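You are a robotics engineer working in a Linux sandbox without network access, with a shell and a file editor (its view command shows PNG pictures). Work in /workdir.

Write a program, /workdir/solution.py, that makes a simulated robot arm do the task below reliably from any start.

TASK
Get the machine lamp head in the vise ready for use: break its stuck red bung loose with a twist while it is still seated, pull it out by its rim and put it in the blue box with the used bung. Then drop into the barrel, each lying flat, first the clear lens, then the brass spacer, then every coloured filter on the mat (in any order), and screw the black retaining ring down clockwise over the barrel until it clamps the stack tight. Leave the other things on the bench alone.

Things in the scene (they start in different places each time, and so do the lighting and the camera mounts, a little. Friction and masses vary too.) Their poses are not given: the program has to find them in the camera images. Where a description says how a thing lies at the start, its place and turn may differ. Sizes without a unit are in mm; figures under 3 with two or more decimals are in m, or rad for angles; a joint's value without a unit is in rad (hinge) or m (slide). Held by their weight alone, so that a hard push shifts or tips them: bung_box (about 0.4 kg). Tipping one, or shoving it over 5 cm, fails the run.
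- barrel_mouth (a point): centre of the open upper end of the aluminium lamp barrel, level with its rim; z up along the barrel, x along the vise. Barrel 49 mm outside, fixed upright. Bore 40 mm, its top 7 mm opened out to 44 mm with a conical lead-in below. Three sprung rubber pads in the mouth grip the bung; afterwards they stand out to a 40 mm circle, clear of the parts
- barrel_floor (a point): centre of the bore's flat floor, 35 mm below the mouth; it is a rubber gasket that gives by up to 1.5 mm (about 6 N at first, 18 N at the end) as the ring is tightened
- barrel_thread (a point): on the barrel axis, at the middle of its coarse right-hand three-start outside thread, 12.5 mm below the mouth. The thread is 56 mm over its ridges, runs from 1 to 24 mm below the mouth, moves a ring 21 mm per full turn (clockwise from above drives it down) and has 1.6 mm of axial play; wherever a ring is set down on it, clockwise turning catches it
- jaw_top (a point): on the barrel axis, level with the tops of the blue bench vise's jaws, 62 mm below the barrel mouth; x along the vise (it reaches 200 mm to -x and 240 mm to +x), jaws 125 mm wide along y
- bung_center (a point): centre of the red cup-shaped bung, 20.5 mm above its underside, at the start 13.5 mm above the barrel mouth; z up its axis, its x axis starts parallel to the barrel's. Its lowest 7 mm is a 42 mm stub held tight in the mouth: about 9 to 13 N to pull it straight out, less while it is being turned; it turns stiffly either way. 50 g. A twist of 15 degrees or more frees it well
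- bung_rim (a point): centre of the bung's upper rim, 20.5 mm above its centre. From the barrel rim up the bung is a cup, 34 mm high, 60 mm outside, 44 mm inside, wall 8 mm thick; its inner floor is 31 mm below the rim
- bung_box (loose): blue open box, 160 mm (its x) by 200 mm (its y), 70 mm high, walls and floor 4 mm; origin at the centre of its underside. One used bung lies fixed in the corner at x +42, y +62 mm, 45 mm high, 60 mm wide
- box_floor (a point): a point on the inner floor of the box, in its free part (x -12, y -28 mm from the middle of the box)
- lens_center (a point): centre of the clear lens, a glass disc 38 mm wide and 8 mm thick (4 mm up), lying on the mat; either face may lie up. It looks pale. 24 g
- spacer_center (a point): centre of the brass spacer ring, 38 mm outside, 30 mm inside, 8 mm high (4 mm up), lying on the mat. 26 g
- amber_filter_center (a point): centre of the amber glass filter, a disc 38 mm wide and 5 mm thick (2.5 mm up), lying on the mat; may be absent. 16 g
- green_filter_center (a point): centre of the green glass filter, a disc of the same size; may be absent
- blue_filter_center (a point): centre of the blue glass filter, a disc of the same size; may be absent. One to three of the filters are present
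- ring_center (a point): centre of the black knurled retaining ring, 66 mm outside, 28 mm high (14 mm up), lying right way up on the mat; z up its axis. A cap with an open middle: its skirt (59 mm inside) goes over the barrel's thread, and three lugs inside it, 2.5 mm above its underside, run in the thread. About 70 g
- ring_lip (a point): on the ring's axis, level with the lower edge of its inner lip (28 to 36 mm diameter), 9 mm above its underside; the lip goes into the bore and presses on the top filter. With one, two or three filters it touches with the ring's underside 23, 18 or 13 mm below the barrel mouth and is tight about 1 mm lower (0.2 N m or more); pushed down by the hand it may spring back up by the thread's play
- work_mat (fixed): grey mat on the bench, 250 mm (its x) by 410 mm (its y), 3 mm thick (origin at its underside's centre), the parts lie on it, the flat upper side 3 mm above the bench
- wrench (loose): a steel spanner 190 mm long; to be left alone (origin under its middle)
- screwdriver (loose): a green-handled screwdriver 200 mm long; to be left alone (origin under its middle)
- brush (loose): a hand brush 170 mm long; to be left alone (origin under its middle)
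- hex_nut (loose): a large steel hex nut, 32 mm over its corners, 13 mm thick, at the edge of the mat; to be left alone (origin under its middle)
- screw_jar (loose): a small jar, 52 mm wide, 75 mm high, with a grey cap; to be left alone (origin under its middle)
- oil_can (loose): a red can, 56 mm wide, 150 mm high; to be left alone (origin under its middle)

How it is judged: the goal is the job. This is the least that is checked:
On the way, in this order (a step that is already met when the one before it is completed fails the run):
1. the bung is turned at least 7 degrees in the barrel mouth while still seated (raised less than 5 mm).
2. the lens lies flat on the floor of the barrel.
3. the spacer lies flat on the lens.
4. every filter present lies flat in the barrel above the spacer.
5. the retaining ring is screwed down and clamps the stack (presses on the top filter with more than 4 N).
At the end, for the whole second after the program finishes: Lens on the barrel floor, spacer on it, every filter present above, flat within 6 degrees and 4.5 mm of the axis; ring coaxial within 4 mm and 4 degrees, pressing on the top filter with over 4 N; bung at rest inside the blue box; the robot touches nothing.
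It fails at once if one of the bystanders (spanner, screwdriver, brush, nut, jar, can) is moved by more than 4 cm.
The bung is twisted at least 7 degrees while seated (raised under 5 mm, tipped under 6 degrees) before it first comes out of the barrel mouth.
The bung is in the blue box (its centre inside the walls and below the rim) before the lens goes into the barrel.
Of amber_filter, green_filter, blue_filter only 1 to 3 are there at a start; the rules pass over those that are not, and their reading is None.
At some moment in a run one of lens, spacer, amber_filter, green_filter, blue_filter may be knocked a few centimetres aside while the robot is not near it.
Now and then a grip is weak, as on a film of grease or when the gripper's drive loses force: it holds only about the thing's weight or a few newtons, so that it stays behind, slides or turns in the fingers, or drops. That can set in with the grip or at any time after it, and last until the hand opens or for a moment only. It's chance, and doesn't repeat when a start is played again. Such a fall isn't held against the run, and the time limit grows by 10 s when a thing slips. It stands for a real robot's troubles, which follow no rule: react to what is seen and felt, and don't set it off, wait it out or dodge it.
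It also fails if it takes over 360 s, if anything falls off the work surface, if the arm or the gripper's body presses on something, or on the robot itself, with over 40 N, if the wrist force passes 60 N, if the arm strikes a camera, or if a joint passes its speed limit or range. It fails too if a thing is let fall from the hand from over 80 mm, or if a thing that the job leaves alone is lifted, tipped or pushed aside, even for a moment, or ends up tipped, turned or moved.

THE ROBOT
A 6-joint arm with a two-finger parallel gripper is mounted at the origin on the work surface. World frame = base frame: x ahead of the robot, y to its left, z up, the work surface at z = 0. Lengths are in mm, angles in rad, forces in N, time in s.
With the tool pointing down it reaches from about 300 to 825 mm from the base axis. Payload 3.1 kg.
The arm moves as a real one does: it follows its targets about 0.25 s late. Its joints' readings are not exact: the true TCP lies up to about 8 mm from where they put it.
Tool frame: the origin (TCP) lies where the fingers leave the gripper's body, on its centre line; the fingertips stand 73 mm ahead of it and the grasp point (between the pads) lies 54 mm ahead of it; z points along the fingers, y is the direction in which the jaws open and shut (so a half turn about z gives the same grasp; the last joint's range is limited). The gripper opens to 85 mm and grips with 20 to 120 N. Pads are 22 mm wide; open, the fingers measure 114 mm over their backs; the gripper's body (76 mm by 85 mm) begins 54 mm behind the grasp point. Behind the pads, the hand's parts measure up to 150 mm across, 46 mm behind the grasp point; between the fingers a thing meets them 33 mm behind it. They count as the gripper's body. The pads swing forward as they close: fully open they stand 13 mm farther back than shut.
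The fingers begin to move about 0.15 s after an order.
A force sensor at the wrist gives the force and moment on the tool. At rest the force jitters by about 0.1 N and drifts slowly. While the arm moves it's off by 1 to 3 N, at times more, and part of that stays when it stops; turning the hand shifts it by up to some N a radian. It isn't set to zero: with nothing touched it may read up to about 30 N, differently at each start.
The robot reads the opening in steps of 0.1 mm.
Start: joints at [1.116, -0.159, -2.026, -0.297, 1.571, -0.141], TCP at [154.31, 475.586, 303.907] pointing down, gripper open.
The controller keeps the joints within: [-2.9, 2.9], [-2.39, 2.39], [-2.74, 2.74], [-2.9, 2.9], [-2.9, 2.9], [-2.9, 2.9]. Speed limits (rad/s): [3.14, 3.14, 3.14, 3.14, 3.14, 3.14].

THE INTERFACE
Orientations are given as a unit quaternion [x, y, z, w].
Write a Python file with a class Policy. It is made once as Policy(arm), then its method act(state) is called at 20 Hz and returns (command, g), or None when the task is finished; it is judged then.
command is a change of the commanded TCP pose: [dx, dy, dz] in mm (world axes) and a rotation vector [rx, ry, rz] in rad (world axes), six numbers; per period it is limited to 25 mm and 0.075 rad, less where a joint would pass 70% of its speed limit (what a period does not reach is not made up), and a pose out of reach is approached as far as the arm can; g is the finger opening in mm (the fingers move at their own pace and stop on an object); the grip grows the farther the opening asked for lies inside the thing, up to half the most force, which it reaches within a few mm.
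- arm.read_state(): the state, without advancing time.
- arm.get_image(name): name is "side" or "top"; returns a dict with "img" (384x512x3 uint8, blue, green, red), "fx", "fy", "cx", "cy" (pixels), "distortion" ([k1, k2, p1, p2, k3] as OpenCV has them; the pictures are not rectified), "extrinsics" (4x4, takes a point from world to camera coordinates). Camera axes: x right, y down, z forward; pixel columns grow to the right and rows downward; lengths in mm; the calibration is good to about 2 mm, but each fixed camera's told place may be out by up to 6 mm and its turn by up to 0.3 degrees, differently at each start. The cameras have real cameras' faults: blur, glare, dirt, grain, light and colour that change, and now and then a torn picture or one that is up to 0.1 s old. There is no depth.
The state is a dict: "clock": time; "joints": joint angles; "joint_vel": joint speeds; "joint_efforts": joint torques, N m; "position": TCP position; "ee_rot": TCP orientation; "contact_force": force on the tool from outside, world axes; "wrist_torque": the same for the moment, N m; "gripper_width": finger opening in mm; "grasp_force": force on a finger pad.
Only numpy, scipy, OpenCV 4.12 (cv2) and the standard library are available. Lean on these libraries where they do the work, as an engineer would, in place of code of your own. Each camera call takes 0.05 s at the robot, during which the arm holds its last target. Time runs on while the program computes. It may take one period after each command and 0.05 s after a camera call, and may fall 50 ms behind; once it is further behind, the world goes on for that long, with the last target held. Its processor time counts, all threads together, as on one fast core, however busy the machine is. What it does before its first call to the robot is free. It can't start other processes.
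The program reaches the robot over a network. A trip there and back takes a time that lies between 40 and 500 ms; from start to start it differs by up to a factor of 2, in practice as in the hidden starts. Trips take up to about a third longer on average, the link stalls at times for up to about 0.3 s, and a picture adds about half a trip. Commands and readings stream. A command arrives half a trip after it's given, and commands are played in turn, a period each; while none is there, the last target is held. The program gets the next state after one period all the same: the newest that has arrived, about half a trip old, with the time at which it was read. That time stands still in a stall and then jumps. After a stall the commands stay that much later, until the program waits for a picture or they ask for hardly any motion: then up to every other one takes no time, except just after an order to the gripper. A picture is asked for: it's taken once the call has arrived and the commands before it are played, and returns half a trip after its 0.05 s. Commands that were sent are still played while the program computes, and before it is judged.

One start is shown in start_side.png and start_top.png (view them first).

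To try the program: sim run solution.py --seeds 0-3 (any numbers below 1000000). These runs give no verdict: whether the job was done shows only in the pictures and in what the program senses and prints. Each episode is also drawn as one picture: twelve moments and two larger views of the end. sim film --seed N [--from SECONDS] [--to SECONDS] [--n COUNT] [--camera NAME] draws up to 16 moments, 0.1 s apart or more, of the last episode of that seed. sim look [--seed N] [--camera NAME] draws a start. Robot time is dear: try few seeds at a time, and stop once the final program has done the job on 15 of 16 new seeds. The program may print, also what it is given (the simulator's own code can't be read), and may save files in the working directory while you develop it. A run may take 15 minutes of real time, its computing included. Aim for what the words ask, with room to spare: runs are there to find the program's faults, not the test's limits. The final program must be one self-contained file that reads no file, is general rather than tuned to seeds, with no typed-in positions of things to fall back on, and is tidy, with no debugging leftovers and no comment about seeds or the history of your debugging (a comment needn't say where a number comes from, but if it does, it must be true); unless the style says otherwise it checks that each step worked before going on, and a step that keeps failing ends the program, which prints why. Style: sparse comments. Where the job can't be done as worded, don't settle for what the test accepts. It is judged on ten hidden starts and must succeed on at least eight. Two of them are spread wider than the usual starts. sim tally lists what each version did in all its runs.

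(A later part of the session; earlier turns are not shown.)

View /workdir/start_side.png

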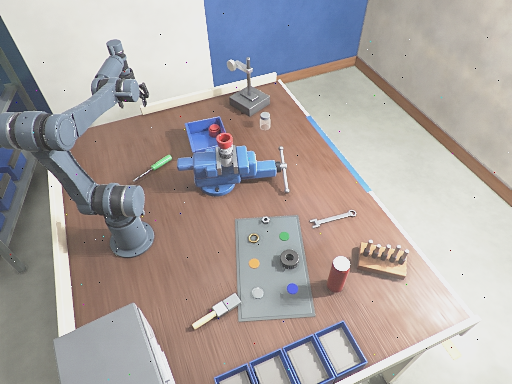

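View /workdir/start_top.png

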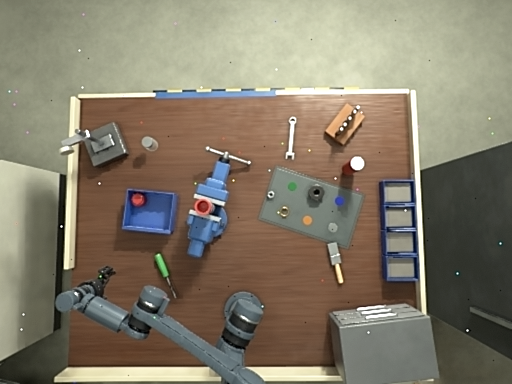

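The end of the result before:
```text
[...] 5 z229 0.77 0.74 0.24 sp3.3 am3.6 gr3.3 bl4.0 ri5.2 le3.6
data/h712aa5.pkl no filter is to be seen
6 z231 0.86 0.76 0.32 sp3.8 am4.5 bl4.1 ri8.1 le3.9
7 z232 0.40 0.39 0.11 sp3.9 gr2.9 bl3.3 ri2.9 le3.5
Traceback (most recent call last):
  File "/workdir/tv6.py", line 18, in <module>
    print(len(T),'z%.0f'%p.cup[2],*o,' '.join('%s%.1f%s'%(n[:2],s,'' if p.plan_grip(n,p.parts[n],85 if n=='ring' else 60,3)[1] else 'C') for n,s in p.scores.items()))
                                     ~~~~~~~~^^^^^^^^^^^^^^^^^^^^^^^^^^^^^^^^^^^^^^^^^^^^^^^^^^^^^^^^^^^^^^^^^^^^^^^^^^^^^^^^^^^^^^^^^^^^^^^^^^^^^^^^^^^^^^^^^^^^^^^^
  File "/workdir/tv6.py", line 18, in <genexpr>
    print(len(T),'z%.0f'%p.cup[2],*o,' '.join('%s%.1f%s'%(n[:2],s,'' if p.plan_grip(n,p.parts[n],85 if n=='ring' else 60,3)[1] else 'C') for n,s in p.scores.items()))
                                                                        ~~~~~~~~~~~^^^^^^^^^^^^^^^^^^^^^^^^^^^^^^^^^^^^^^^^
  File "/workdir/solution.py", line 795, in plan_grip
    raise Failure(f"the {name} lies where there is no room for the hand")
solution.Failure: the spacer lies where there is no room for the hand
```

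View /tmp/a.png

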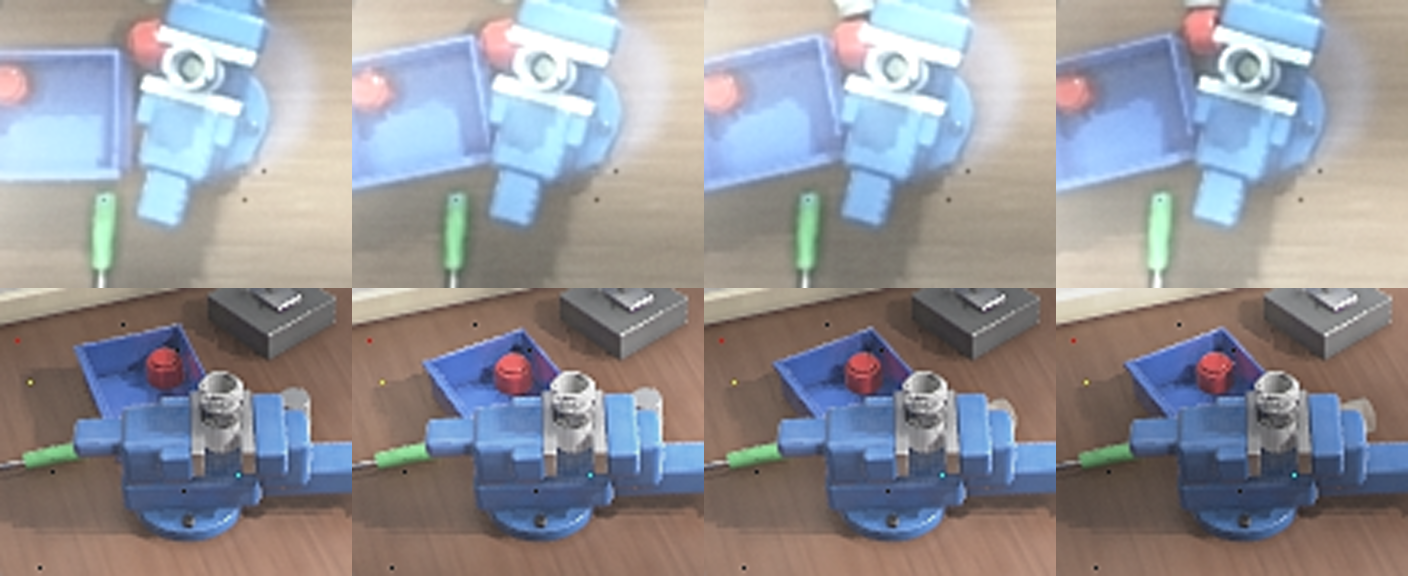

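```bash
cd /workdir && cat tv6.py && cat part_vision.py
```

```bash
cd /workdir && cat part_motion.py
```

```bash
cd /workdir && cat part_job.py; cat dev_tail.py
```

```text
import pickle,glob
from solution import *
T=[]
for f in sorted(glob.glob('data/h*.pkl')):
    ims,log=pickle.load(open(f,'rb'))
    class A:
        k=0
        def get_image(s,n): s.k+=1; return ims[(s.k-1)%6][1]
    p=Policy(A());p.hand=Hand(log[-1])
    try:
        for _ in p.survey():pass
    except Retry as e: print(f,e); continue
    v=p.views[0]; grid = Grid(*BENCH, 4.0)
    red = roundness(v.plan(grid, 120, RED), 4., (0, 25), (36, 48));cool = v.plan(grid, 120, GREY_COOL);r=np.linalg.norm(offsets(72,4.), axis=2)
    sc=np.minimum(red,2*correlate(cool - np.median(cool), mean_kernel((r > 40) & (r < 72))));o=[]
    for k in range(3):
        xy,val=grid.best(sc);o.append('%.2f'%val);sc[grid.distance(xy)<50]=-1
    print(len(T),'z%.0f'%p.cup[2],*o,' '.join('%s%.1f%s'%(n[:2],s,'' if p.plan_grip(n,p.parts[n],85 if n=='ring' else 60,3)[1] else 'C') for n,s in p.scores.items()))
    G=Grid((200,-560),(800,660),2.7)
    im=np.uint8(np.clip(np.dstack([np.exp(v.plan(G,20,e))-12 for e in np.eye(3)]),0,255)).copy()
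    px=lambda q:tuple(int(round(x)) for x in (q[:2]-G.low)/G.step)
    for n,c in [*p.parts.items(),('n',p.nut)]: cv2.putText(im,n[:2],px(c+[20,10]),0,.4,(0,255,255))
    for c,a,sz in((*p.mat,(125,205)),(*p.box,(80,100))):
        cv2.polylines(im,[np.int32([px(c+turned(np.array(sz)*k,a)) for k in((1,1),(1,-1),(-1,-1),(-1,1))])],True,(0,255,0))
    cv2.circle(im,px(p.box[0]+turned((-16,-12),p.box[1])),11,(0,255,0)); cv2.circle(im,px(v.on_plane(p.cup,20)),2,(0,255,255))
    T.append(im)
while len(T)%8:T.append(T[0]*0)
cv2.imwrite('/tmp/a.png',np.vstack([np.hstack(T[i:i+8]) for i in range(0,len(T),8)]))
"""Lamp head job: bung out and into the box, optics into the barrel, ring screwed down."""
from functools import lru_cache
from itertools import chain

import cv2
import numpy as np
from scipy.spatial.transform import Rotation

CAMERAS = ("top", "side")
FILTERS = ("amber", "green", "blue")
HEIGHT = {"spacer": 8, "amber": 5, "green": 5, "blue": 5, "ring": 28, "lens": 8}
MAT_TOP, MAT_SIZE = 3.0, np.array([250.0, 410.0])
BOX_SIZE = np.array([160.0, 200.0])
DISC_WIDTH, RING_WIDTH, BUNG_WIDTH = 38.0, 66.0, 60.0
CUP_HEIGHT, BUNG_HEIGHT, BORE_DEPTH = 34.0, 41.0, 35.0
BENCH = (np.array([100.0, -800.0]), np.array([900.0, 800.0]))

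# Weights on log blue, green, red.
RED, GREY_COOL, BOX_BLUE = (0, -1, 1), (0.5, 0.5, -1), (1, -1, 0)
BRIGHT, BRIGHT_YELLOW = (1 / 3, 1 / 3, 1 / 3), (-0.5, 1, 0)
TINT = {"amber": (-1, 0, 1), "green": (-0.5, 1, -0.5), "blue": (1, -0.5, -0.5),
        "spacer": (-1, 0.8, 0.2), "ring": (-1 / 3, -1 / 3, -1 / 3), "lens": BRIGHT}
MIN_SCORE = {"amber": 0.12, "green": 0.09, "blue": 0.15,
             "spacer": 0.05, "ring": 0.15, "lens": 0.055}


class Failure(Exception):
    """A step cannot be done; the program ends."""


class Retry(Exception):
    """A try at a step went wrong; another may work."""


def width_of(name):
    return {"ring": RING_WIDTH, "bung": BUNG_WIDTH}.get(name, DISC_WIDTH)


def unit(angle):
    return np.array([np.cos(angle), np.sin(angle)])


def turned(xy, angle):
    c, s = unit(angle)
    return np.asarray(xy, float) @ np.array([[c, s], [-s, c]])


class Grid:
    """A horizontal raster: columns along x, rows along y."""

    def __init__(self, low, high, step):
        self.low, self.step = np.asarray(low, float), step
        self.size = tuple(round(n) + 1 for n in (np.asarray(high) - self.low) / step)

    @classmethod
    def around(cls, xy, reach, step=2.0):
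        return cls(xy[:2] - reach, xy[:2] + reach, step)

    def points(self):
        return self.low + self.step * np.dstack(np.meshgrid(*map(np.arange, self.size)))

    def distance(self, xy):
        return np.linalg.norm(self.points() - xy[:2], axis=2)

    def best(self, score):
        _, value, _, cell = cv2.minMaxLoc(score)
        return self.low + self.step * np.array(cell), value

    def peak_near(self, score, xy, reach):
        near = np.where(self.distance(xy) <= reach, score, score.min())
        top = near.max()
        weight = np.maximum(near - (top - 0.3 * abs(top) - 1e-6), 0)
        return (self.points() * weight[..., None]).sum((0, 1)) / weight.sum()


class View:
    """Median of some pictures of one camera; shift corrects the camera's told place."""

    def __init__(self, name, frames, shift):
        self.name, f = name, frames[0]
        image = np.median([frame["img"] for frame in frames], axis=0)
        self.log = np.log(image + 12).astype(np.float32)
        self.k = np.array([[f["fx"], 0, f["cx"]], [0, f["fy"], f["cy"]], [0, 0, 1]])
        self.distortion = np.asarray(f["distortion"], float)
        extrinsics = np.asarray(f["extrinsics"], float)
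        self.rot = extrinsics[:3, :3]
        self.told = -self.rot.T @ extrinsics[:3, 3]
        self.shift = shift

    @property
    def eye(self):
        return self.told + self.shift

    def plan(self, grid, z, tint):
        """One colour feature of the picture, resampled on the level plane at height z."""
        to_camera = self.rot @ np.column_stack(
            [[grid.step, 0, 0], [0, grid.step, 0], np.r_[grid.low, z] - self.eye])
        maps = cv2.initUndistortRectifyMap(self.k, self.distortion, np.eye(3),
                                           np.linalg.inv(to_camera), grid.size, cv2.CV_32FC1)
        feature = self.log @ np.float32(tint)
        return cv2.remap(feature, *maps, cv2.INTER_LINEAR, borderMode=cv2.BORDER_REPLICATE)

    def on_plane(self, points, z):
        """Where the lines of sight through the points meet the plane at height z."""
        ray = np.asarray(points, float) - self.eye
        return (self.eye + ray * (z - self.eye[2]) / ray[..., 2:])[..., :2]


def offsets(reach, step):
    axis = np.arange(-int(reach / step), int(reach / step) + 1) * step
    return np.dstack(np.meshgrid(axis, axis))


def mean_kernel(mask):
    return (mask / mask.sum()).astype(np.float32)


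def correlate(image, kernel):
    return cv2.filter2D(image, -1, kernel, borderType=cv2.BORDER_REPLICATE)


@lru_cache(None)
def band(inner, outer, step, sector=None):
    xy = offsets(48, step)
    radius = np.linalg.norm(xy, axis=2)
    mask = (radius >= inner) & (radius <= outer)
    if sector is not None:
        mask &= xy @ unit(sector * np.pi / 4) >= radius * np.cos(np.pi / 7)
    return mean_kernel(mask)


def roundness(image, step, inside, outside):
    """Contrast of a band against the one round it: that of the third weakest of eight sectors."""
    kernels = [band(*inside, step, s) - band(*outside, step, s) for s in range(8)]
    return np.sort([correlate(image, kernel) for kernel in kernels], axis=0)[2]


def contrast(image, step, inside, outside):
    return correlate(image, band(*inside, step) - band(*outside, step))


def spread(image, step, radii):
    kernel = band(*radii, step)
    return np.sqrt(np.abs(correlate(image ** 2, kernel) - correlate(image, kernel) ** 2))


def spot_maps(image, step, inside, outside, even, edge):
    """Likeness to a spot, with one band of even colour, and a sharper map for its centre."""
    likeness = roundness(image, step, inside, outside) - spread(image, step, even)
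    return likeness, contrast(image, step, (edge - 11, edge), (edge + 0.1, edge + 9))


def hoop_maps(image, step):
    wall = contrast(image, step, (13, 20), (0, 9))
    likeness = np.minimum(roundness(image, step, (13, 20), (24, 31)), 2 * wall)
    return likeness, wall + contrast(image, step, (13, 20), (23, 29))


def part_maps(view, grid, name, base):
    z = base + HEIGHT[name] * (1 if name == "ring" else 0.65)
    image = view.plan(grid, z, TINT[name])
    if name == "ring":
        return spot_maps(image, grid.step, (0, 12), (17, 28), (18, 28), 14)
    if name == "spacer" and view.name == "side":
        return hoop_maps(image, grid.step)
    maps = spot_maps(image, grid.step, (9, 17), (22, 29), (0, 13), 19)
    if name == "spacer":  # from the top its colour smears into a spot; on wood its shine tells
        return np.maximum(maps, hoop_maps(view.plan(grid, z, BRIGHT_YELLOW), grid.step))
    return maps


def match_part(views, grid, allowed, name, slack, base=MAT_TOP, before=()):
    """The best place that the views agree on within slack: its score and its centre in each.

    With earlier views given, only what has appeared since counts.
    """
    nearby = np.uint8(np.linalg.norm(offsets(slack, grid.step), axis=2) <= slack)
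    maps = [part_maps(view, grid, name, base) for view in views]
    scores = [likeness for likeness, _ in maps]
    for i, view in enumerate(before):
        old = cv2.dilate(part_maps(view, grid, name, base)[0], nearby)
        scores[i] = scores[i] - 1.5 * np.maximum(old, 0)
    scores[1:] = [cv2.dilate(score, nearby) for score in scores[1:]]
    joint = np.minimum(np.mean(scores, axis=0), 3 * np.min(scores, axis=0))
    xy, score = grid.best(np.where(allowed, joint, -1))
    centres = [grid.peak_near(sharp, grid.peak_near(likeness, xy, slack + 4), 9)
               for likeness, sharp in maps]
    return score / MIN_SCORE[name], centres


def find_parts(views, grid, allowed, names, slack=6):
    """name -> its score and its centre in each view, for those parts that are to be seen."""
    found = {}
    for name in (n for n in HEIGHT if n in names):
        score, centres = match_part(views, grid, allowed, name, slack)
        if score > 1:
            found[name] = score, centres
            allowed = allowed & (grid.distance(centres[-1]) > (44 if name == "ring" else 26))
    return found


def reachable(grid):
    radius = grid.distance(np.zeros(2))
    return (radius > 280) & (radius < 830) & (grid.points()[..., 0] > 220)


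def find_stray(views, before, name, mouth, box):
    """A dropped or knocked part's centre and the height of what it lies on, or None."""
    bench, vise = Grid(*BENCH, 3.0), Grid.around(mouth, 250, 3.0)
    for count, grid, bases in ((2, bench, [0]), (2, vise, range(30, 170, 12)), (1, bench, [0])):
        outside_box = reachable(grid) & ~in_rectangle(grid.points(), *box, BOX_SIZE)
        matches = []
        for base in bases:
            allowed = outside_box & (grid.distance(views[0].on_plane(mouth, base)) > 45)
            match = match_part(views[:count], grid, allowed, name, 7, base, before[:count])
            matches.append((*match, base))
        score, centres, base = max(matches, key=lambda match: match[0])
        if score > (1 if count == 2 else 1.5):
            return np.mean(centres, axis=0), base
    return None


def in_rectangle(xy, centre, angle, size):
    return (np.abs(turned(xy - centre, -angle)) <= np.array(size) / 2).all(axis=-1)


def best_pose(grid, angles, score_at):
    poses = [(*grid.best(score_at(angle)), angle) for angle in angles]
    xy, score, angle = max(poses, key=lambda pose: pose[1])
    return xy, angle, score


def find_mat(views):
    grid = Grid(*BENCH, 8.0)
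    image = np.mean([view.plan(grid, MAT_TOP, GREY_COOL) for view in views], axis=0)
    xy = offsets(290, grid.step)

    def score_at(angle):
        local = turned(xy, -angle)
        sides = []
        for axis, half, other in ((0, 125, 205), (1, 205, 125)):
            along = np.abs(local[..., 1 - axis]) < other
            for sign in (1, -1):
                out = sign * local[..., axis] - half
                kernel = (mean_kernel(along & (out < 0) & (out > -35))
                          - mean_kernel(along & (out > 0) & (out < 35)))
                sides.append(correlate(image, kernel))
        return np.min(sides, axis=0) + 0.2 * np.mean(sides, axis=0)

    centre, angle, score = best_pose(grid, np.radians(np.arange(0, 180, 5)), score_at)
    if score < 0.02:
        raise Retry("the mat is not to be seen")
    return centre, angle


def red_spots(view, z):
    """The round red things in the top view that have blue about them, best first."""
    grid = Grid(*BENCH, 4.0)
    red = roundness(view.plan(grid, z, RED), grid.step, (0, 25), (36, 48))
    cool = view.plan(grid, z, GREY_COOL)
    radius = np.linalg.norm(offsets(72, grid.step), axis=2)
    blue = correlate(cool - np.median(cool), mean_kernel((radius > 40) & (radius < 72)))
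    score = np.minimum(red, 2 * blue)
    while True:
        xy, value = grid.best(score)
        if value < 0.05:
            return
        yield np.r_[grid.peak_near(red, xy, 16), z]
        score[grid.distance(xy) < 50] = -1


def fit_box(view, spot):
    """Pose and score of the box, taking the red spot for the used bung in its corner."""
    corner = view.on_plane(spot, 35)
    grid = Grid.around(corner, 280, 4.0)
    image = view.plan(grid, 35, BOX_BLUE)
    xy = offsets(170, grid.step)

    def score_at(angle):
        used = turned((42, 62), angle)
        inside = in_rectangle(xy, 0, angle, (160, 205))
        about = in_rectangle(xy, 0, angle, (210, 260)) & ~inside
        inside &= np.linalg.norm(xy - used, axis=2) > 38
        score = correlate(image, mean_kernel(inside) - mean_kernel(about))
        return np.where(grid.distance(corner - used) < 14, score, -1)

    return best_pose(grid, np.radians(np.arange(0, 360, 6)), score_at)


def outline(view, grid, z, centre, radius, height):
    """Mask, on the plane at height z, of an upright cylinder as the camera sees it."""
    circle = radius * unit(np.linspace(0, 2 * np.pi, 32)).T + centre[:2]
    rims = np.vstack([np.c_[circle, np.full(32, centre[2] + h)] for h in (-height / 2, height / 2)])
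    cells = (view.on_plane(rims, z) - grid.low) / grid.step
    mask = np.zeros(grid.size[::-1], np.uint8)
    cv2.fillConvexPoly(mask, cv2.convexHull(np.int32(np.round(cells * 16))), 1, shift=4)
    return mask > 0


def fit_cup(view, guess, used, reach):
    """Shift the cup's outline onto the red in the picture, ignoring the used bung behind it."""
    z = guess[2]
    grid, window = Grid.around(guess, 100, 1.0), Grid.around(guess, 70, 1.0)
    image = view.plan(grid, z, RED)
    known = np.float32(~outline(view, grid, z, used, 36, 55))
    inside = outline(view, window, z, guess, BUNG_WIDTH / 2, CUP_HEIGHT)
    edge = inside & ~outline(view, window, z, guess, BUNG_WIDTH / 2 - 9, CUP_HEIGHT)
    about = mean_kernel(outline(view, window, z, guess, BUNG_WIDTH / 2 + 9, CUP_HEIGHT) & ~inside)
    share = correlate(known, about)
    score = correlate(image, mean_kernel(edge)) - correlate(image * known, about) / (share + 1e-3)
    score = np.where((grid.distance(guess) <= reach) & (share > 0.4), score, -1)
    xy, value = grid.best(score)
    return np.r_[grid.peak_near(score, xy, 4), z], value


def fit_hollow(view, guess):
    """Centre of the cup's dark hollow inside its bright rim, carried down to the cup's middle."""
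    z = guess[2] + CUP_HEIGHT / 2
    grid = Grid.around(guess, 60, 1.0)
    score = correlate(view.plan(grid, z, (0, 0.25, 0.75)), band(22, 29, 1.0) - band(13, 21, 1.0))
    return np.r_[grid.peak_near(score, guess, 12), guess[2]]


def triangulate(views, points):
    rays = [(p - v.eye) / np.linalg.norm(p - v.eye) for v, p in zip(views, points)]
    across = [np.eye(3) - np.outer(ray, ray) for ray in rays]
    return np.linalg.solve(sum(across), sum(a @ p for a, p in zip(across, points)))


def find_bung_and_box(views):
    """Centre of the bung's cup, and the box's centre and turn."""
    top, side = views
    spots = [spot for spot, _ in zip(red_spots(top, 120), range(2))]
    if len(spots) < 2:
        raise Retry("the two red bungs are not both to be seen")
    boxes = [fit_box(top, spot) for spot in spots]
    which = int(boxes[1][2] > boxes[0][2])
    used = np.r_[top.on_plane(spots[which], 35), 25]
    sight = [np.r_[top.on_plane(spots[1 - which], z), z] for z in range(110, 400, 20)]
    cup = max(sight, key=lambda guess: fit_cup(side, guess, used, 16)[1])
    for reach in (18, 10):
        cup = triangulate(views, [fit_hollow(top, cup), fit_cup(side, cup, used, reach)[0]])
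    for _ in range(2):
        cup = triangulate(views, [fit_hollow(view, cup) for view in views])
    return cup, boxes[which][:2]


def wood_redness(view, percentile=75):
    return np.percentile(view.plan(Grid(*BENCH, 20.0), 0, RED), percentile)


def cup_redness(view, cup):
    return np.median(view.plan(Grid.around(cup, 20), cup[2], RED)) - wood_redness(view, 50)


def find_fallen_bung(views, before):
    """Centre of the red thing that has appeared since, or None."""
    def new_red(i, grid, z):
        now = views[i].plan(grid, z, RED)
        change = np.minimum(now - before[i].plan(grid, z, RED), 2 * (now - wood_redness(views[i])))
        return correlate(np.maximum(change, 0), band(0, 28, grid.step) - band(40, 48, grid.step))

    grid = Grid(*BENCH, 4.0)
    xy, score = grid.best(np.where(reachable(grid), new_red(0, grid, 22), -1))
    if score < 0.08:
        return None
    sight = [np.r_[views[0].on_plane(np.r_[xy, 22], z), z] for z in range(22, 250, 6)]
    scores = [new_red(1, Grid.around(point, 48, 4.0), point[2])[12, 12] for point in sight]
    return sight[np.argmax(scores) if max(scores) > 0.12 else 0]


def find_nut(views, mat, parts):
    """The nut at the mat's edge, by the dark hole in its bright face."""
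    grid = Grid.around(mat[0], 280)
    score = 0
    for view in views:
        image = view.plan(grid, MAT_TOP + 13, BRIGHT)
        hole = roundness(-image, grid.step, (0, 5), (9, 14))
        face = roundness(image, grid.step, (9, 14), (20, 27))
        score += cv2.dilate(np.minimum(hole, face + 0.1), np.ones((3, 3)))
    allowed = in_rectangle(grid.points(), *mat, MAT_SIZE + 30)
    for name, xy in parts.items():
        allowed &= grid.distance(xy) > width_of(name) / 2 + 10
    return grid.best(np.where(allowed, score, -1))[0]


def low_things(views, grid, z, mat):
    """Where, at height z, both cameras see something that is neither mat, wood nor shadow."""
    areas = (in_rectangle(grid.points(), *mat, MAT_SIZE + 30),
             ~in_rectangle(grid.points(), *mat, MAT_SIZE - 30))
    seen = np.ones(areas[0].shape, bool)
    for view in views:
        image = np.dstack([view.plan(grid, z, tint) for tint in (BRIGHT, RED, BOX_BLUE)])
        for area in areas:
            if area.any():
                change = image - np.median(image[area], axis=0)
                seen &= ~area | (change[..., 0] > 0.13) | (np.abs(change[..., 1:]).max(2) > 0.12)
    return cv2.morphologyEx(np.uint8(seen), cv2.MORPH_OPEN, np.ones((2, 2))) > 0


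def can_foot(views, grid):
    """Where both cameras see something redder than the wood standing on the bench."""
    seen = [view.plan(grid, 15, RED) > wood_redness(view) + 0.12 for view in views]
    return cv2.morphologyEx(np.uint8(np.all(seen, axis=0)), cv2.MORPH_OPEN, np.ones((11, 11))) > 0


def find_vise_turn(view, cup):
    grid = Grid.around(cup, 190, 4.0)
    cool = view.plan(grid, cup[2] - 110, GREY_COOL)
    cool = np.minimum(cool, np.percentile(cool, 85))
    return max(np.radians(np.arange(0, 180, 3)),
               key=lambda turn: cool[in_rectangle(grid.points(), cup[:2], turn, (380, 50))].mean())
```

```text


PERIOD = 0.05
START = np.array([154.31, 475.586, 303.907])
WRIST_RANGE, WRIST_OFFSET = 2.75, 70.0
PITCH = 21 / (2 * np.pi)  # mm per rad
TIGHT = 0.38  # N m
RING_LIP = 9.0
DISC_GRIP, RING_GRIP = 1.2, 8.0  # fingertips above the part's underside


def finger_length(opening):
    """TCP to fingertips: the pads swing on links and draw back as they open."""
    return 18.6 + 0.956 * np.sqrt(57.15 ** 2 - (opening / 2 - 5.2) ** 2)


def polar(xy):
    return np.hypot(xy[0], xy[1]), np.arctan2(xy[1], xy[0])


def wrist_middle(xy):
    """The yaw at which the last joint is in the middle of its range."""
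    radius, bearing = polar(xy)
    return bearing - np.arcsin(WRIST_OFFSET / radius)


class Hand:
    """Motions of the down-pointing hand, as generators of one command a period."""

    def __init__(self, state):
        self.state = state
        self.target = START.copy()
        self.yaw = self.measured_yaw
        self.opening = 85.0
        self.free_force = self.force
        self.free_efforts = []

    def update(self, state):
        self.state = state
        if abs(state["joint_vel"][5]) > 0.3 and state["grasp_force"] < 1:
            self.free_efforts.append(abs(state["joint_efforts"][5]))

    @property
    def position(self):
        return np.array(self.state["position"], float)

    @property
    def measured_yaw(self):
        x_axis = Rotation.from_quat(self.state["ee_rot"]).apply([1, 0, 0])
        nominal = self.state["joints"][0] - self.state["joints"][5]
        return nominal + (np.arctan2(x_axis[1], x_axis[0]) - nominal + np.pi) % (2 * np.pi) - np.pi

    @property
    def width(self):
        return self.state["gripper_width"]

    @property
    def force(self):
        return np.array(self.state["contact_force"], float)

    @property
    def jaw(self):
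        return unit(self.yaw - np.pi / 2)

    @property
    def empty(self):
        return self.width < self.opening + 0.4 and self.state["grasp_force"] < 5

    def drag(self, sense):
        """Torque against a turn (+1 anticlockwise), from the last joint's effort less its friction.

        The wrist sensor's moment is no use here: its zero shifts as the hand turns.
        """
        return -sense * self.state["joint_efforts"][5] - np.median(self.free_efforts)

    def pushed(self, up, aside):
        change = self.force - self.free_force
        return change[2] > up or np.linalg.norm(change[:2]) > aside

    def step(self, target=None, yaw=None):
        target = self.target if target is None else np.array(target, float)
        yaw = self.yaw if yaw is None else yaw
        command = np.r_[target - self.target, 0, 0, yaw - self.yaw]
        self.target, self.yaw = target, yaw
        return command

    def wait(self, seconds):
        """Hold still, and return the mean force meanwhile."""
        forces, until = [], self.state["clock"] + seconds
        while self.state["clock"] < until:
            yield self.step()
            forces.append(self.force)
        return np.mean(forces, axis=0)

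    def move(self, xy=None, z=None, yaw=None, speed=380.0):
        """A smooth move, along an arc about the base."""
        xy = self.target if xy is None else xy
        start = np.r_[polar(self.target), self.target[2], self.yaw]
        end = np.r_[polar(xy), start[2] if z is None else z, start[3] if yaw is None else yaw]
        way = end - start
        length = np.linalg.norm(way[:3] * [1, start[0] + way[0] / 2, 1])
        rates = length / speed, abs(way[3]) / 1.4, abs(way[3] - way[1]) / 1.7
        count = int(max(1.5 * max(rates), np.sqrt(6 * length / 900)) / PERIOD) + 1
        for part in np.arange(1, count + 1) / count:
            radius, bearing, z, yaw = start + way * part ** 2 * (3 - 2 * part)
            yield self.step(np.r_[radius * unit(bearing), z], yaw)

    def settle(self, tolerance=0.5, patience=2.0):
        """Wait until the arm has caught up with its target, or nearly so once patience is out."""
        start, calm = self.state["clock"], 0
        while calm < 3:
            yield self.step()
            miss, waited = np.linalg.norm(self.position - self.target), self.state["clock"] - start
            calm = calm + 1 if miss < tolerance and abs(self.measured_yaw - self.yaw) < 0.02 else 0
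            if waited > patience and miss < tolerance + 4:
                return
            if waited > patience + 4:
                raise Failure(f"the arm stays {miss:.0f} mm short of its target")

    def fingers(self, opening):
        """Open or close, until the fingers are there or have stopped on something."""
        self.opening = opening
        start, widths = self.state["clock"], []
        while abs(self.width - opening) > 0.4 and self.state["clock"] < start + 2.0:
            yield self.step()
            widths.append(self.width)
            stopped = len(widths) > 4 and np.ptp(widths[-4:]) < 0.15
            if stopped and self.width > opening and self.state["clock"] > start + 0.6:
                if self.state["grasp_force"] > 0.8:
                    break
        if self.width < opening - 3:
            raise Failure("something keeps the fingers from opening")

    def grip(self, width, squeeze):
        """Close on a thing that is still supported; if the grip feels weak, take it anew."""
        for last in (False, False, True):
            yield from self.fingers(width - squeeze)
            if last or self.empty or self.state["grasp_force"] > 15:
                return
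            yield from self.fingers(width + 6)

    def touch(self, lowest, careful=-np.inf):
        """Creep down, only a little ahead of the arm, which bounds the force; slower below careful.

        Returns the TCP height at contact, or None on getting to lowest without any.
        """
        for command in self.settle(0.8):
            yield command
            if self.pushed(15, 22):
                return (yield from self.back_off())
        self.free_force = yield from self.wait(0.15)
        until = self.state["clock"] + 4 + (self.target[2] - lowest) / 2
        while self.position[2] > lowest + 0.4 and self.state["clock"] < until:
            lead = np.clip(self.position[2] - careful, 1.6, 2.6)
            z = max(self.target[2] - 0.15 * lead, self.position[2] - lead, lowest)
            yield self.step(np.r_[self.target[:2], min(z, self.target[2])])
            if self.pushed(3, 12):
                return (yield from self.back_off())
        return None

    def back_off(self):
        height = self.position[2]
        while self.target[2] < height + 2:
            yield self.step(np.r_[self.target[:2], min(height + 2, self.target[2] + 20)])
        return height

    def grip_fixed(self, width):
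        """Grip a fixed round thing, first moving along the jaws to where it is felt."""
        yield from self.settle(0.8)
        yield from self.fingers(self.opening)
        rest = yield from self.wait(0.15)
        while self.width > width + 0.3:
            self.opening = min(self.opening, max(self.opening - 0.4, self.width - 2.6))
            yield self.step()
            push = (self.force - rest)[:2] @ self.jaw
            if abs(push) > 2 and self.width > width + 1:
                offset = np.sign(push) * (self.width - width - 0.6) / 2
                self.opening = self.width + 2
                yield from self.move(self.position[:2] + offset * self.jaw)
                yield from self.settle(0.8, 1.5)
                break
        yield from self.grip(width, 6)
        yield from self.wait(0.3)

    def twist(self, angle):
        """Turn the hand; returns how far it turned against a resistance."""
        resisted = 0.0
        for command in chain(self.move(yaw=self.yaw + angle), self.settle(2, 1.0)):
            before = self.measured_yaw
            yield command
            if self.drag(np.sign(angle)) > 0.11:
                resisted += abs(self.measured_yaw - before)
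        return resisted

    def screw(self, last_yaw, home, slow=False):
        """Turn clockwise down the thread until last_yaw, or until tight (True), due at home."""
        tight = False
        while self.yaw > last_yaw and self.position[2] > home - 4 and not tight:
            push, torque = self.force[2] - self.free_force[2], self.drag(-1)
            near = slow or self.position[2] < home + 2 or torque > 0.28
            turn = 0.016 if near else 0.05
            turn = np.clip(self.yaw - self.measured_yaw + 13 * turn, 0, turn)
            z = max(self.target[2] - PITCH * turn, self.position[2] - (1.5 if near else 3))
            yield self.step(np.r_[self.target[:2], z], self.yaw - turn)
            tight = torque - 0.02 * abs(push) > TIGHT  # the hand's own push adds friction
        yield self.step(np.r_[self.target[:2], self.position[2]])
        yield from self.wait(0.7)
        return tight

    def holding(self, motion, name):
        """Run a motion, breaking off if the thing leaves the fingers."""
        for command in motion:
            yield command
            if self.empty:
                raise Retry(f"the {name} slipped from the fingers")
```

```text


class Policy:
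    def __init__(self, arm):
        self.arm = arm
        self.hand = None
        self.job = self.run()
        self.shift = {name: np.zeros(3) for name in CAMERAS}
        self.level = MAT_TOP  # this, cup, axis, mouth and clear are as the arm reads them
        self.stack = 0.0
        self.bumps = []
        self.bung_yaw = -np.pi / 4
        self.bung_twisted = False
        self.ring_top = None

    def act(self, state):
        self.hand = self.hand or Hand(state)
        self.hand.update(state)
        try:
            return next(self.job), self.hand.opening
        except StopIteration:
            return None
        except Failure as failure:
            print(f"Stopped: {failure}")
            return None

    def run(self):
        yield from self.tries("finding the things", self.survey)
        yield from self.tries("matching the cameras to the arm", self.calibrate)
        yield from self.tries("taking the bung to the box", self.remove_bung)
        self.add_overlooked_filters()
        yield from self.tries("feeling for the barrel's rim", self.find_mouth)
        for name in ["lens", "spacer"] + [n for n in FILTERS if n in self.parts]:
            yield from self.tries(f"putting in the {name}", self.insert, name)
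        yield from self.tries("setting the ring on the barrel", self.set_ring)
        yield from self.tries("tightening the ring", self.tighten)
        yield from self.hand.move(z=self.hand.target[2] + 80)
        yield from self.hand.settle(3)
        print("Done: the stack is in the barrel and the ring is tight.")

    def tries(self, what, step, *args):
        for _ in range(5):
            try:
                return (yield from step(*args))
            except Retry as retry:
                reason = retry
                print(f"{self.hand.state['clock']:.0f} s, {what}: {reason}")
        raise Failure(f"{what} keeps failing: {reason}")

    # Seeing

    def look(self, count=2, cameras=CAMERAS):
        frames = [[self.arm.get_image(name) for name in cameras] for _ in range(count)]
        return [View(name, pictures, self.shift[name])
                for name, pictures in zip(cameras, zip(*frames))]

    def look_from_afar(self):
        yield from self.travel(START)
        yield from self.hand.settle(3)
        self.views = self.look(3)

    def parts_on_mat(self, names, slack=6):
        grid = Grid.around(self.mat[0], 245)
        inner = in_rectangle(grid.points(), *self.mat, MAT_SIZE - 40)
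        return find_parts(self.views, grid, inner, names, slack)

    def note(self, found):
        """Take over the places of the parts found; a part that has moved must look the part."""
        noted = []
        for name, (score, centres) in found.items():
            moved = np.linalg.norm(centres[-1] - self.parts[name]) > 10
            if not moved or score > 0.6 * self.scores[name]:
                self.parts[name] = centres[-1]
                noted.append(name)
        return noted

    def survey(self):
        yield self.hand.step()
        self.first = self.views = self.look(3)
        self.mat = find_mat(self.views)
        found = self.parts_on_mat(["spacer", *FILTERS], 30)
        gaps = [top - side for name, (_, (top, side)) in found.items() if name in FILTERS]
        if not gaps:
            raise Retry("no filter is to be seen")
        gap = np.median(gaps, axis=0)
        self.shift["top"][:2] -= gap / 2
        self.shift["side"][:2] += gap / 2
        found = self.parts_on_mat(HEIGHT)
        self.parts = {name: centres[-1] for name, (_, centres) in found.items()}
        self.scores = {name: score for name, (score, _) in found.items()}
        for name in ("lens", "spacer", "ring"):
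            if name not in self.parts:
                raise Retry(f"the {name} is not to be seen")
        self.nut = find_nut(self.views, self.mat, self.parts)
        self.cup, self.box = find_bung_and_box(self.views)
        self.vise_turn = find_vise_turn(self.views[0], self.cup)
        self.axis = self.cup[:2].copy()
        self.clear = self.cup[2] + CUP_HEIGHT / 2 + 40

    def add_overlooked_filters(self):
        for name, (score, centres) in self.parts_on_mat(["spacer", *FILTERS]).items():
            if name not in self.parts:
                self.parts[name], self.scores[name] = centres[-1], score

    def locate(self, name):
        """Find a part anew; returns the height of what it lies on, or None."""
        yield from self.travel(self.axis)
        yield from self.hand.settle(10)
        self.views = self.look()
        if name in self.note(self.parts_on_mat(self.parts)):
            return MAT_TOP
        yield from self.look_from_afar()
        if name in self.note(self.parts_on_mat(self.parts)):
            return MAT_TOP
        stray = find_stray(self.views, self.first, name, np.r_[self.axis, self.mouth], self.box)
        if stray is None:
            return None
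        self.parts[name], base = stray
        return MAT_TOP if in_rectangle(self.parts[name], *self.mat, MAT_SIZE) and not base else base

    def sight(self, name, reach):
        """Look for a part near its last place with the side camera, which sees under the hand."""
        grid = Grid.around(self.parts[name], reach + 50)
        allowed = grid.distance(self.parts[name]) < reach
        allowed &= in_rectangle(grid.points(), *self.mat, MAT_SIZE - 20)
        for other, place in self.parts.items():
            if other != name:
                allowed &= grid.distance(place) > width_of(other) / 2 + 8
        return bool(self.note(find_parts(self.look(1, ["side"]), grid, allowed, [name])))

    def obstacles(self, grid, name, xy, base):
        """Masks of what stands at the fingertips' height and at the hand's, but for the thing."""
        low = low_things(self.views, grid, base + 6, self.mat)
        discs = [(place, width_of(other) / 2) for other, place in self.parts.items()]
        for place, radius in discs + [(self.nut, 18)] + [(place, 8) for place in self.bumps]:
            low |= grid.distance(place) < radius
        high = grid.distance(self.axis) < 30
        if base < 80:
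            for size in ((200, 125), (480, 80)):
                high |= in_rectangle(grid.points(), self.axis, self.vise_turn, size)
        apart = grid.distance(xy) > width_of(name) / 2 + 7
        box = in_rectangle(grid.points(), *self.box, BOX_SIZE + 20)
        return low & apart | box, high | can_foot(self.views, grid) & apart

    def plan_grip(self, name, xy, opening, base):
        """The yaw to come down at, and whether the fingers have room for a quarter turn."""
        grid = Grid.around(xy, 150)
        low, high = (grid.points()[mask] for mask in self.obstacles(grid, name, xy, base))

        def finger_hits(yaw, margin):
            return in_rectangle(low, xy, yaw, (22 + margin, opening + 20 + margin)).sum()

        def hand_hits(yaw, margin):
            return sum(in_rectangle(high, xy, yaw, np.add(size, margin)).sum()
                       for size in ((76, 85), (40, 145)))

        def hits(yaw, margin):
            return finger_hits(yaw, margin) + hand_hits(yaw, margin)

        yaws = wrist_middle(xy) + np.radians(np.arange(-135, 136, 15))
        costs = [sum(hits(yaw, margin) for margin in (0, 8, 16, 24)) for yaw in yaws]
        first = min(range(13), key=lambda i: sum(costs[i:i + 7]) + 0.1 * abs(i - 6))
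        if max(hits(yaw, 2) for yaw in yaws[first:first + 7]) < 4:
            return yaws[first], True
        yaw = yaws[min(range(3, 16), key=lambda i: sum(costs[i - 1:i + 2]) + costs[i])]
        on_bench = base < 20 and base != MAT_TOP
        if hand_hits(yaw, -10) > 40 or on_bench and finger_hits(yaw, 16) > 60:
            raise Failure(f"the {name} lies where there is no room for the hand")
        return yaw, False

    def free_spot(self, name):
        grid = Grid.around(self.mat[0], 260)
        taken = np.any(self.obstacles(grid, name, self.parts[name], MAT_TOP), axis=0)
        taken |= ~in_rectangle(grid.points(), *self.mat, MAT_SIZE)
        return grid.best(cv2.distanceTransform(np.uint8(~taken), cv2.DIST_L2, 5))[0]

    # Handling

    def travel(self, xy, yaw=None, tips=None):
        """Up, across at a height that clears the vise, and down to the given fingertip height."""
        hand = self.hand
        length = finger_length(hand.opening)
        far = np.linalg.norm(hand.target[:2] - xy[:2]) > 1
        if far or yaw is not None:
            yield from hand.move(z=max(hand.target[2], self.clear + length))
            yield from hand.move(xy, yaw=wrist_middle(xy) if yaw is None else yaw)
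        yield from hand.move(z=(self.clear if tips is None else tips) + length)

    def reach_for(self, name, opening, base, doubt, above=8):
        """Bring the open fingers down round a part; returns the height of what it lies on."""
        hand = self.hand
        level, length = self.level + base - MAT_TOP, finger_length(opening)
        yield from hand.move(z=level + max(HEIGHT[name], above) + doubt + length)
        if name == "ring":
            contact = yield from hand.touch(level + RING_GRIP + finger_length(RING_WIDTH))
            if contact is None:
                return level
        else:
            contact = yield from hand.touch(level - doubt - 5 + length, level + doubt - 2 + length)
            if contact is None:
                raise Retry("there is nothing under the fingers")
            if contact - length < level + doubt + 0.5:
                yield from hand.move(z=contact - length + DISC_GRIP + finger_length(DISC_WIDTH))
                if base == MAT_TOP:
                    self.level = contact - length
                return contact - length
        self.note_bump()
        raise Retry("a finger came down on something")

    def note_bump(self):
        finger = (self.hand.opening / 2 + 4) * self.hand.jaw
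        self.bumps += [self.hand.target[:2] + finger, self.hand.target[:2] - finger]

    def pinch(self, name):
        hand = self.hand
        yield from hand.settle(0.6, 1.5)
        yield from hand.grip(width_of(name), 6 if name == "ring" else 3.5)

    def pick(self, name, opening, base=MAT_TOP, doubt=3.0):
        """Centre a part in the hand with two pinches a quarter turn apart, and keep hold."""
        hand = self.hand
        hand.opening = opening
        yaw, roomy = self.plan_grip(name, self.parts[name], opening, base)
        yield from self.travel(self.parts[name], yaw, self.level + base + 100)
        if base == MAT_TOP:
            yield from hand.settle(12)
            self.sight(name, 70)
            if np.linalg.norm(self.parts[name] - hand.target[:2]) > 5:
                yaw, roomy = self.plan_grip(name, self.parts[name], opening, base)
                yield from hand.move(self.parts[name], yaw=yaw)
        level = yield from self.reach_for(name, opening, base, doubt if base < 20 else 12,
                                          8 if roomy else 18)
        yield from self.pinch(name)
        if not roomy:
            spot, grip = self.free_spot(name), hand.target[2] - finger_length(hand.opening) - level
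            place = self.travel(spot, wrist_middle(spot) - np.pi / 4, self.level + grip + 5)
            yield from hand.holding(place, name)
            yield from hand.settle(1)
            yield from hand.fingers(opening)
            self.parts[name] = spot
            yield from self.reach_for(name, opening, MAT_TOP, doubt)
            yield from self.pinch(name)
        yield from hand.fingers(opening)
        yield from hand.move(yaw=hand.yaw + np.pi / 2)
        yield from self.pinch(name)
        if hand.empty or hand.width > width_of(name) + 2:
            yield from hand.fingers(opening)
            raise Retry(f"the fingers did not close on the {name}")

    def bring(self, name, opening, yaw, tips):
        """Carry a part to over the barrel (True); False if it may have fallen there by itself."""
        hand = self.hand
        base = yield from self.locate(name)
        if base is None:
            yield from self.travel(self.axis, yaw)
            return False
        yield from self.pick(name, opening, base)
        carry = chain(self.travel(self.axis, yaw, tips), hand.settle(0.4))
        try:
            yield from hand.holding(carry, name)
        except Retry:
            if np.linalg.norm(hand.position[:2] - self.axis) > 4:
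                raise
            yield from hand.move(self.axis, yaw=yaw)
            return False
        return True

    # The job

    def calibrate(self):
        """Centre a disc under the hand; where it is then seen gives the cameras' error."""
        hand = self.hand
        names = self.parts
        if not np.allclose(hand.target, START):
            yield from self.look_from_afar()
            names = self.note(self.parts_on_mat(self.parts))
        name = min((n for n in names if n != "ring"), default="spacer",
                   key=lambda n: (n not in FILTERS, np.linalg.norm(self.parts[n] - self.axis)))
        yield from self.pick(name, 82, doubt=10)
        place = hand.position[:2]
        yield from hand.fingers(50)
        yield from hand.move(z=hand.target[2] + 105)
        yield from hand.settle(8)
        seen = [self.parts[name] for _ in range(3) if self.sight(name, 30)]
        if len(seen) < 2:
            raise Retry(f"the {name} is not seen after centring it")
        error = place - np.median(seen, axis=0)
        for shift in self.shift.values():
            shift[:2] += error
        self.parts = {n: xy + error for n, xy in self.parts.items()} | {name: place}
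        self.mat = self.mat[0] + error, self.mat[1]
        self.box = self.box[0] + error, self.box[1]
        self.cup += np.r_[error, self.level - MAT_TOP]
        self.axis += error
        self.nut += error

    def remove_bung(self):
        hand = self.hand
        centre, angle = self.box
        yield from hand.fingers(85)
        if not self.bung_twisted or (yield from self.bung_seated()):
            yield from self.free_bung()
        else:
            yield from self.look_from_afar()
            fallen = find_fallen_bung(self.views, self.first)
            if fallen is None:
                raise Retry("the bung is not to be seen")
            if fallen[2] < 80 and self.in_box(fallen):
                return
            yield from self.pick_fallen_bung(fallen)
        place = centre + turned((-16, -12), angle)
        yaw = wrist_middle(place) + (angle - wrist_middle(place) + np.pi / 2) % np.pi - np.pi / 2
        yield from hand.holding(self.travel(place, yaw, self.level + 45), "bung")
        yield from hand.holding(hand.settle(3), "bung")
        yield from hand.fingers(70)
        yield from self.look_from_afar()
        seen = find_fallen_bung(self.views, self.first)
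        if seen is not None and not self.in_box(self.views[0].on_plane(seen, 22)):
            raise Retry("the bung did not stay in the box")

    def in_box(self, xy):
        return in_rectangle(xy[:2], *self.box, BOX_SIZE - 10)

    def bung_seated(self):
        yield from self.travel(self.axis, tips=self.clear + 20)
        yield from self.hand.settle(5)
        side, = self.look(3, ["side"])
        return cup_redness(side, self.cup) > 0.5 * cup_redness(self.first[1], self.cup)

    def free_bung(self):
        """Grip the bung's rim two ways, which finds the barrel's axis; twist, then pull."""
        hand = self.hand
        rim = self.cup[2] + CUP_HEIGHT / 2
        yield from self.travel(self.axis, wrist_middle(self.axis) + self.bung_yaw, rim + 8)
        if (yield from hand.touch(rim - 19 + finger_length(BUNG_WIDTH))) is not None:
            self.bung_yaw = -self.bung_yaw
            raise Retry("a finger came down on the bung")
        if not self.bung_twisted:
            yield from self.grip_bung(80)
            yield from hand.fingers(80)
            yield from hand.move(self.axis, yaw=hand.yaw + np.pi / 2)
            yield from self.grip_bung(76)
            if (yield from hand.twist(-np.pi / 2)) < np.radians(25):
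                raise Retry("the fingers slid round the bung without twisting it")
            yield from hand.fingers(BUNG_WIDTH + 4)
            yield from hand.move(self.axis)
        yield from self.grip_bung(min(hand.opening, 72))
        self.bung_twisted = True
        pull = hand.move(z=hand.target[2] + 16, yaw=hand.yaw - 0.8, speed=16)
        yield from hand.holding(chain(pull, hand.move(z=hand.target[2] + 60, speed=80)), "bung")

    def grip_bung(self, opening):
        hand = self.hand
        hand.opening = opening
        yield from hand.grip_fixed(BUNG_WIDTH)
        if hand.empty:
            raise Retry("the bung is not between the fingers")
        if not self.bung_twisted:
            self.axis += hand.jaw * ((hand.position[:2] - self.axis) @ hand.jaw)

    def pick_fallen_bung(self, centre):
        hand = self.hand
        yaw, _ = self.plan_grip("bung", centre[:2], 85, centre[2] - BUNG_HEIGHT / 2)
        middle = centre[2] + self.level - MAT_TOP
        yield from self.travel(centre, yaw, middle + 45)
        contact = yield from hand.touch(middle - 10 + finger_length(BUNG_WIDTH))
        if contact is not None and contact > middle + 5 + finger_length(BUNG_WIDTH):
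            self.note_bump()
            raise Retry("the hand came down on something")
        yield from hand.fingers(30)
        if hand.empty:
            raise Retry("the fingers missed the fallen bung")

    def find_mouth(self):
        hand = self.hand
        guess = self.cup[2] - CUP_HEIGHT / 2
        hand.opening = 40
        length = finger_length(hand.opening)
        yield from self.travel(self.axis, tips=guess + 10)
        contact = yield from hand.touch(guess - 16 + length, guess + 4 + length)
        if contact is None:
            raise Retry("it is not where the bung was")
        self.mouth = contact - length
        self.clear = self.mouth + 35

    def insert(self, name):
        """Drop a disc into the bore, then feel with the shut fingers that it lies flat."""
        hand = self.hand
        carried = yield from self.bring(name, 60, wrist_middle(self.axis), self.mouth + 2)
        if carried:
            yield from hand.fingers(44)
        yield from hand.fingers(0)
        yield from hand.move(z=min(hand.target[2], self.mouth + 8 + finger_length(0)))
        top = self.mouth - BORE_DEPTH + self.stack + HEIGHT[name] + finger_length(0)
        hollow = name == "spacer"  # lying flat, it lets the fingers through
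        for turn in (1.0, -2.0, None):
            contact = yield from hand.touch(top - (0 if hollow else 3.5))
            if contact is None or contact < top + 2:
                break
            if turn is None:
                raise Failure(f"the {name} will not lie flat in the barrel")
            yield from hand.move(z=contact + 4, yaw=hand.yaw + turn)
        if contact is None and not hollow:
            raise Retry(f"the {name} is not in the barrel")
        self.stack += HEIGHT[name]
        del self.parts[name]

    def set_ring(self):
        hand = self.hand
        yaw = wrist_middle(self.axis) + WRIST_RANGE
        if (yield from self.bring("ring", 85, yaw, self.mouth + RING_GRIP + 12)):
            lowest = self.mouth + RING_GRIP - 13 + finger_length(RING_WIDTH)
            contact = yield from hand.touch(lowest)
            if contact is not None and not hand.empty:
                return
        yield from self.feel_ring()

    def feel_ring(self):
        """Let go, and feel how far the top of the ring's wall stands above the barrel's mouth."""
        hand = self.hand
        opening = RING_WIDTH - 7
        mouth = self.mouth + finger_length(opening)
        yield from hand.fingers(80)
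        yield from hand.move(z=mouth + HEIGHT["ring"] + 4)
        yield from hand.settle(1.5)
        yield from hand.fingers(opening)
        contact = yield from hand.touch(mouth)
        if contact is None:
            raise Retry("the ring is not on the barrel")
        self.ring_top = contact - mouth

    def regrip_ring(self):
        hand = self.hand
        yield from hand.move(z=hand.target[2] + 6)
        yield from hand.settle(2)
        yield from hand.fingers(85)
        yield from hand.move(yaw=wrist_middle(self.axis) + WRIST_RANGE)
        underside = self.mouth + self.ring_top - HEIGHT["ring"]
        yield from hand.move(z=underside + RING_GRIP + finger_length(RING_WIDTH))
        yield from self.pinch("ring")

    def tighten(self):
        hand = self.hand
        middle = wrist_middle(self.axis)
        depth = BORE_DEPTH - self.stack + RING_LIP + 1
        home = self.mouth - depth + RING_GRIP + finger_length(RING_WIDTH)
        if self.ring_top is not None:
            yield from self.regrip_ring()
        tight = yield from hand.screw(middle - WRIST_RANGE, home)
        if not tight and hand.position[2] > home - 2:
            yield from hand.fingers(78)
            yield from hand.move(yaw=middle + WRIST_RANGE)
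            yield from self.pinch("ring")
            tight = yield from hand.screw(middle - WRIST_RANGE, home, slow=True)
        yield from self.feel_ring()
        proud = self.ring_top - (HEIGHT["ring"] - depth)
        if not tight or proud > 0.9:
            raise Retry(f"it stands {proud:.1f} mm high" + ("" if tight else " and is not tight"))


import pickle, os, time, inspect
_P=Policy
class Policy(_P):
    def __init__(s, arm):
        super().__init__(arm); s.log=[]; s.ims=[]; s.k='%d'%(time.time()%1e5)+os.urandom(1).hex()
        np.set_printoptions(precision=1,suppress=True,linewidth=200)
        g=arm.get_image
        class A:
            def get_image(_,n):
                i=g(n); s.ims.append((s.hand.state['clock'],n,i)); return i
        s.arm=A()
    def tag(s):
        g=s.job;t=[]
        while getattr(g,'gi_frame',None) is not None:
            n=g.gi_code.co_name
            if n not in('run','tries'): t.append(n)
            g=g.gi_yieldfrom or (g.gi_frame.f_locals.get('motion') if n=='holding' else None)
        return '.'.join(t)
    def act(s, st):
        try: r=super().act(st)
        except Exception:
            import traceback; print(traceback.format_exc()); r=None
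        h=s.hand
        s.log.append(dict(st,cp=h.target.copy(),cy=h.yaw,g=h.opening,tag=s.tag()))
        if not hasattr(s,'f'): s.f=open('data/s%s.pkl'%s.k,'wb'); print('log',s.k)
        pickle.dump(s.log[-1],s.f); s.f.flush()
        if r is None or (st['clock']>352 and len(s.log)%20==0):
            info={k:getattr(s,k,None) for k in('shift','cup','axis','mouth','level','box','mat','parts')}
            pickle.dump((s.log,s.ims,info),open('data/r%s.pkl'%s.k,'wb'))
            print('log r'+s.k, 'axis-cup',np.array(getattr(s,'axis',[0,0]))-s.cup[:2],'mouth %.1f vis-mouth %.1f level %.1f'%(getattr(s,'mouth',0),s.cup[2]-17-getattr(s,'mouth',0),s.level),'shift',s.shift['top'][:2],s.shift['side'][:2])
            if _T: print(' '.join(_T))
        return r
_T=[]
_touch=Hand.touch
def touch(s,lowest,*a,**k):
    r=yield from _touch(s,lowest,*a,**k)
    _T.append('%.0fs:%s'%(s.state['clock'],'-' if r is None else '%.1f'%(r-lowest)))
    return r
Hand.touch=touch
```

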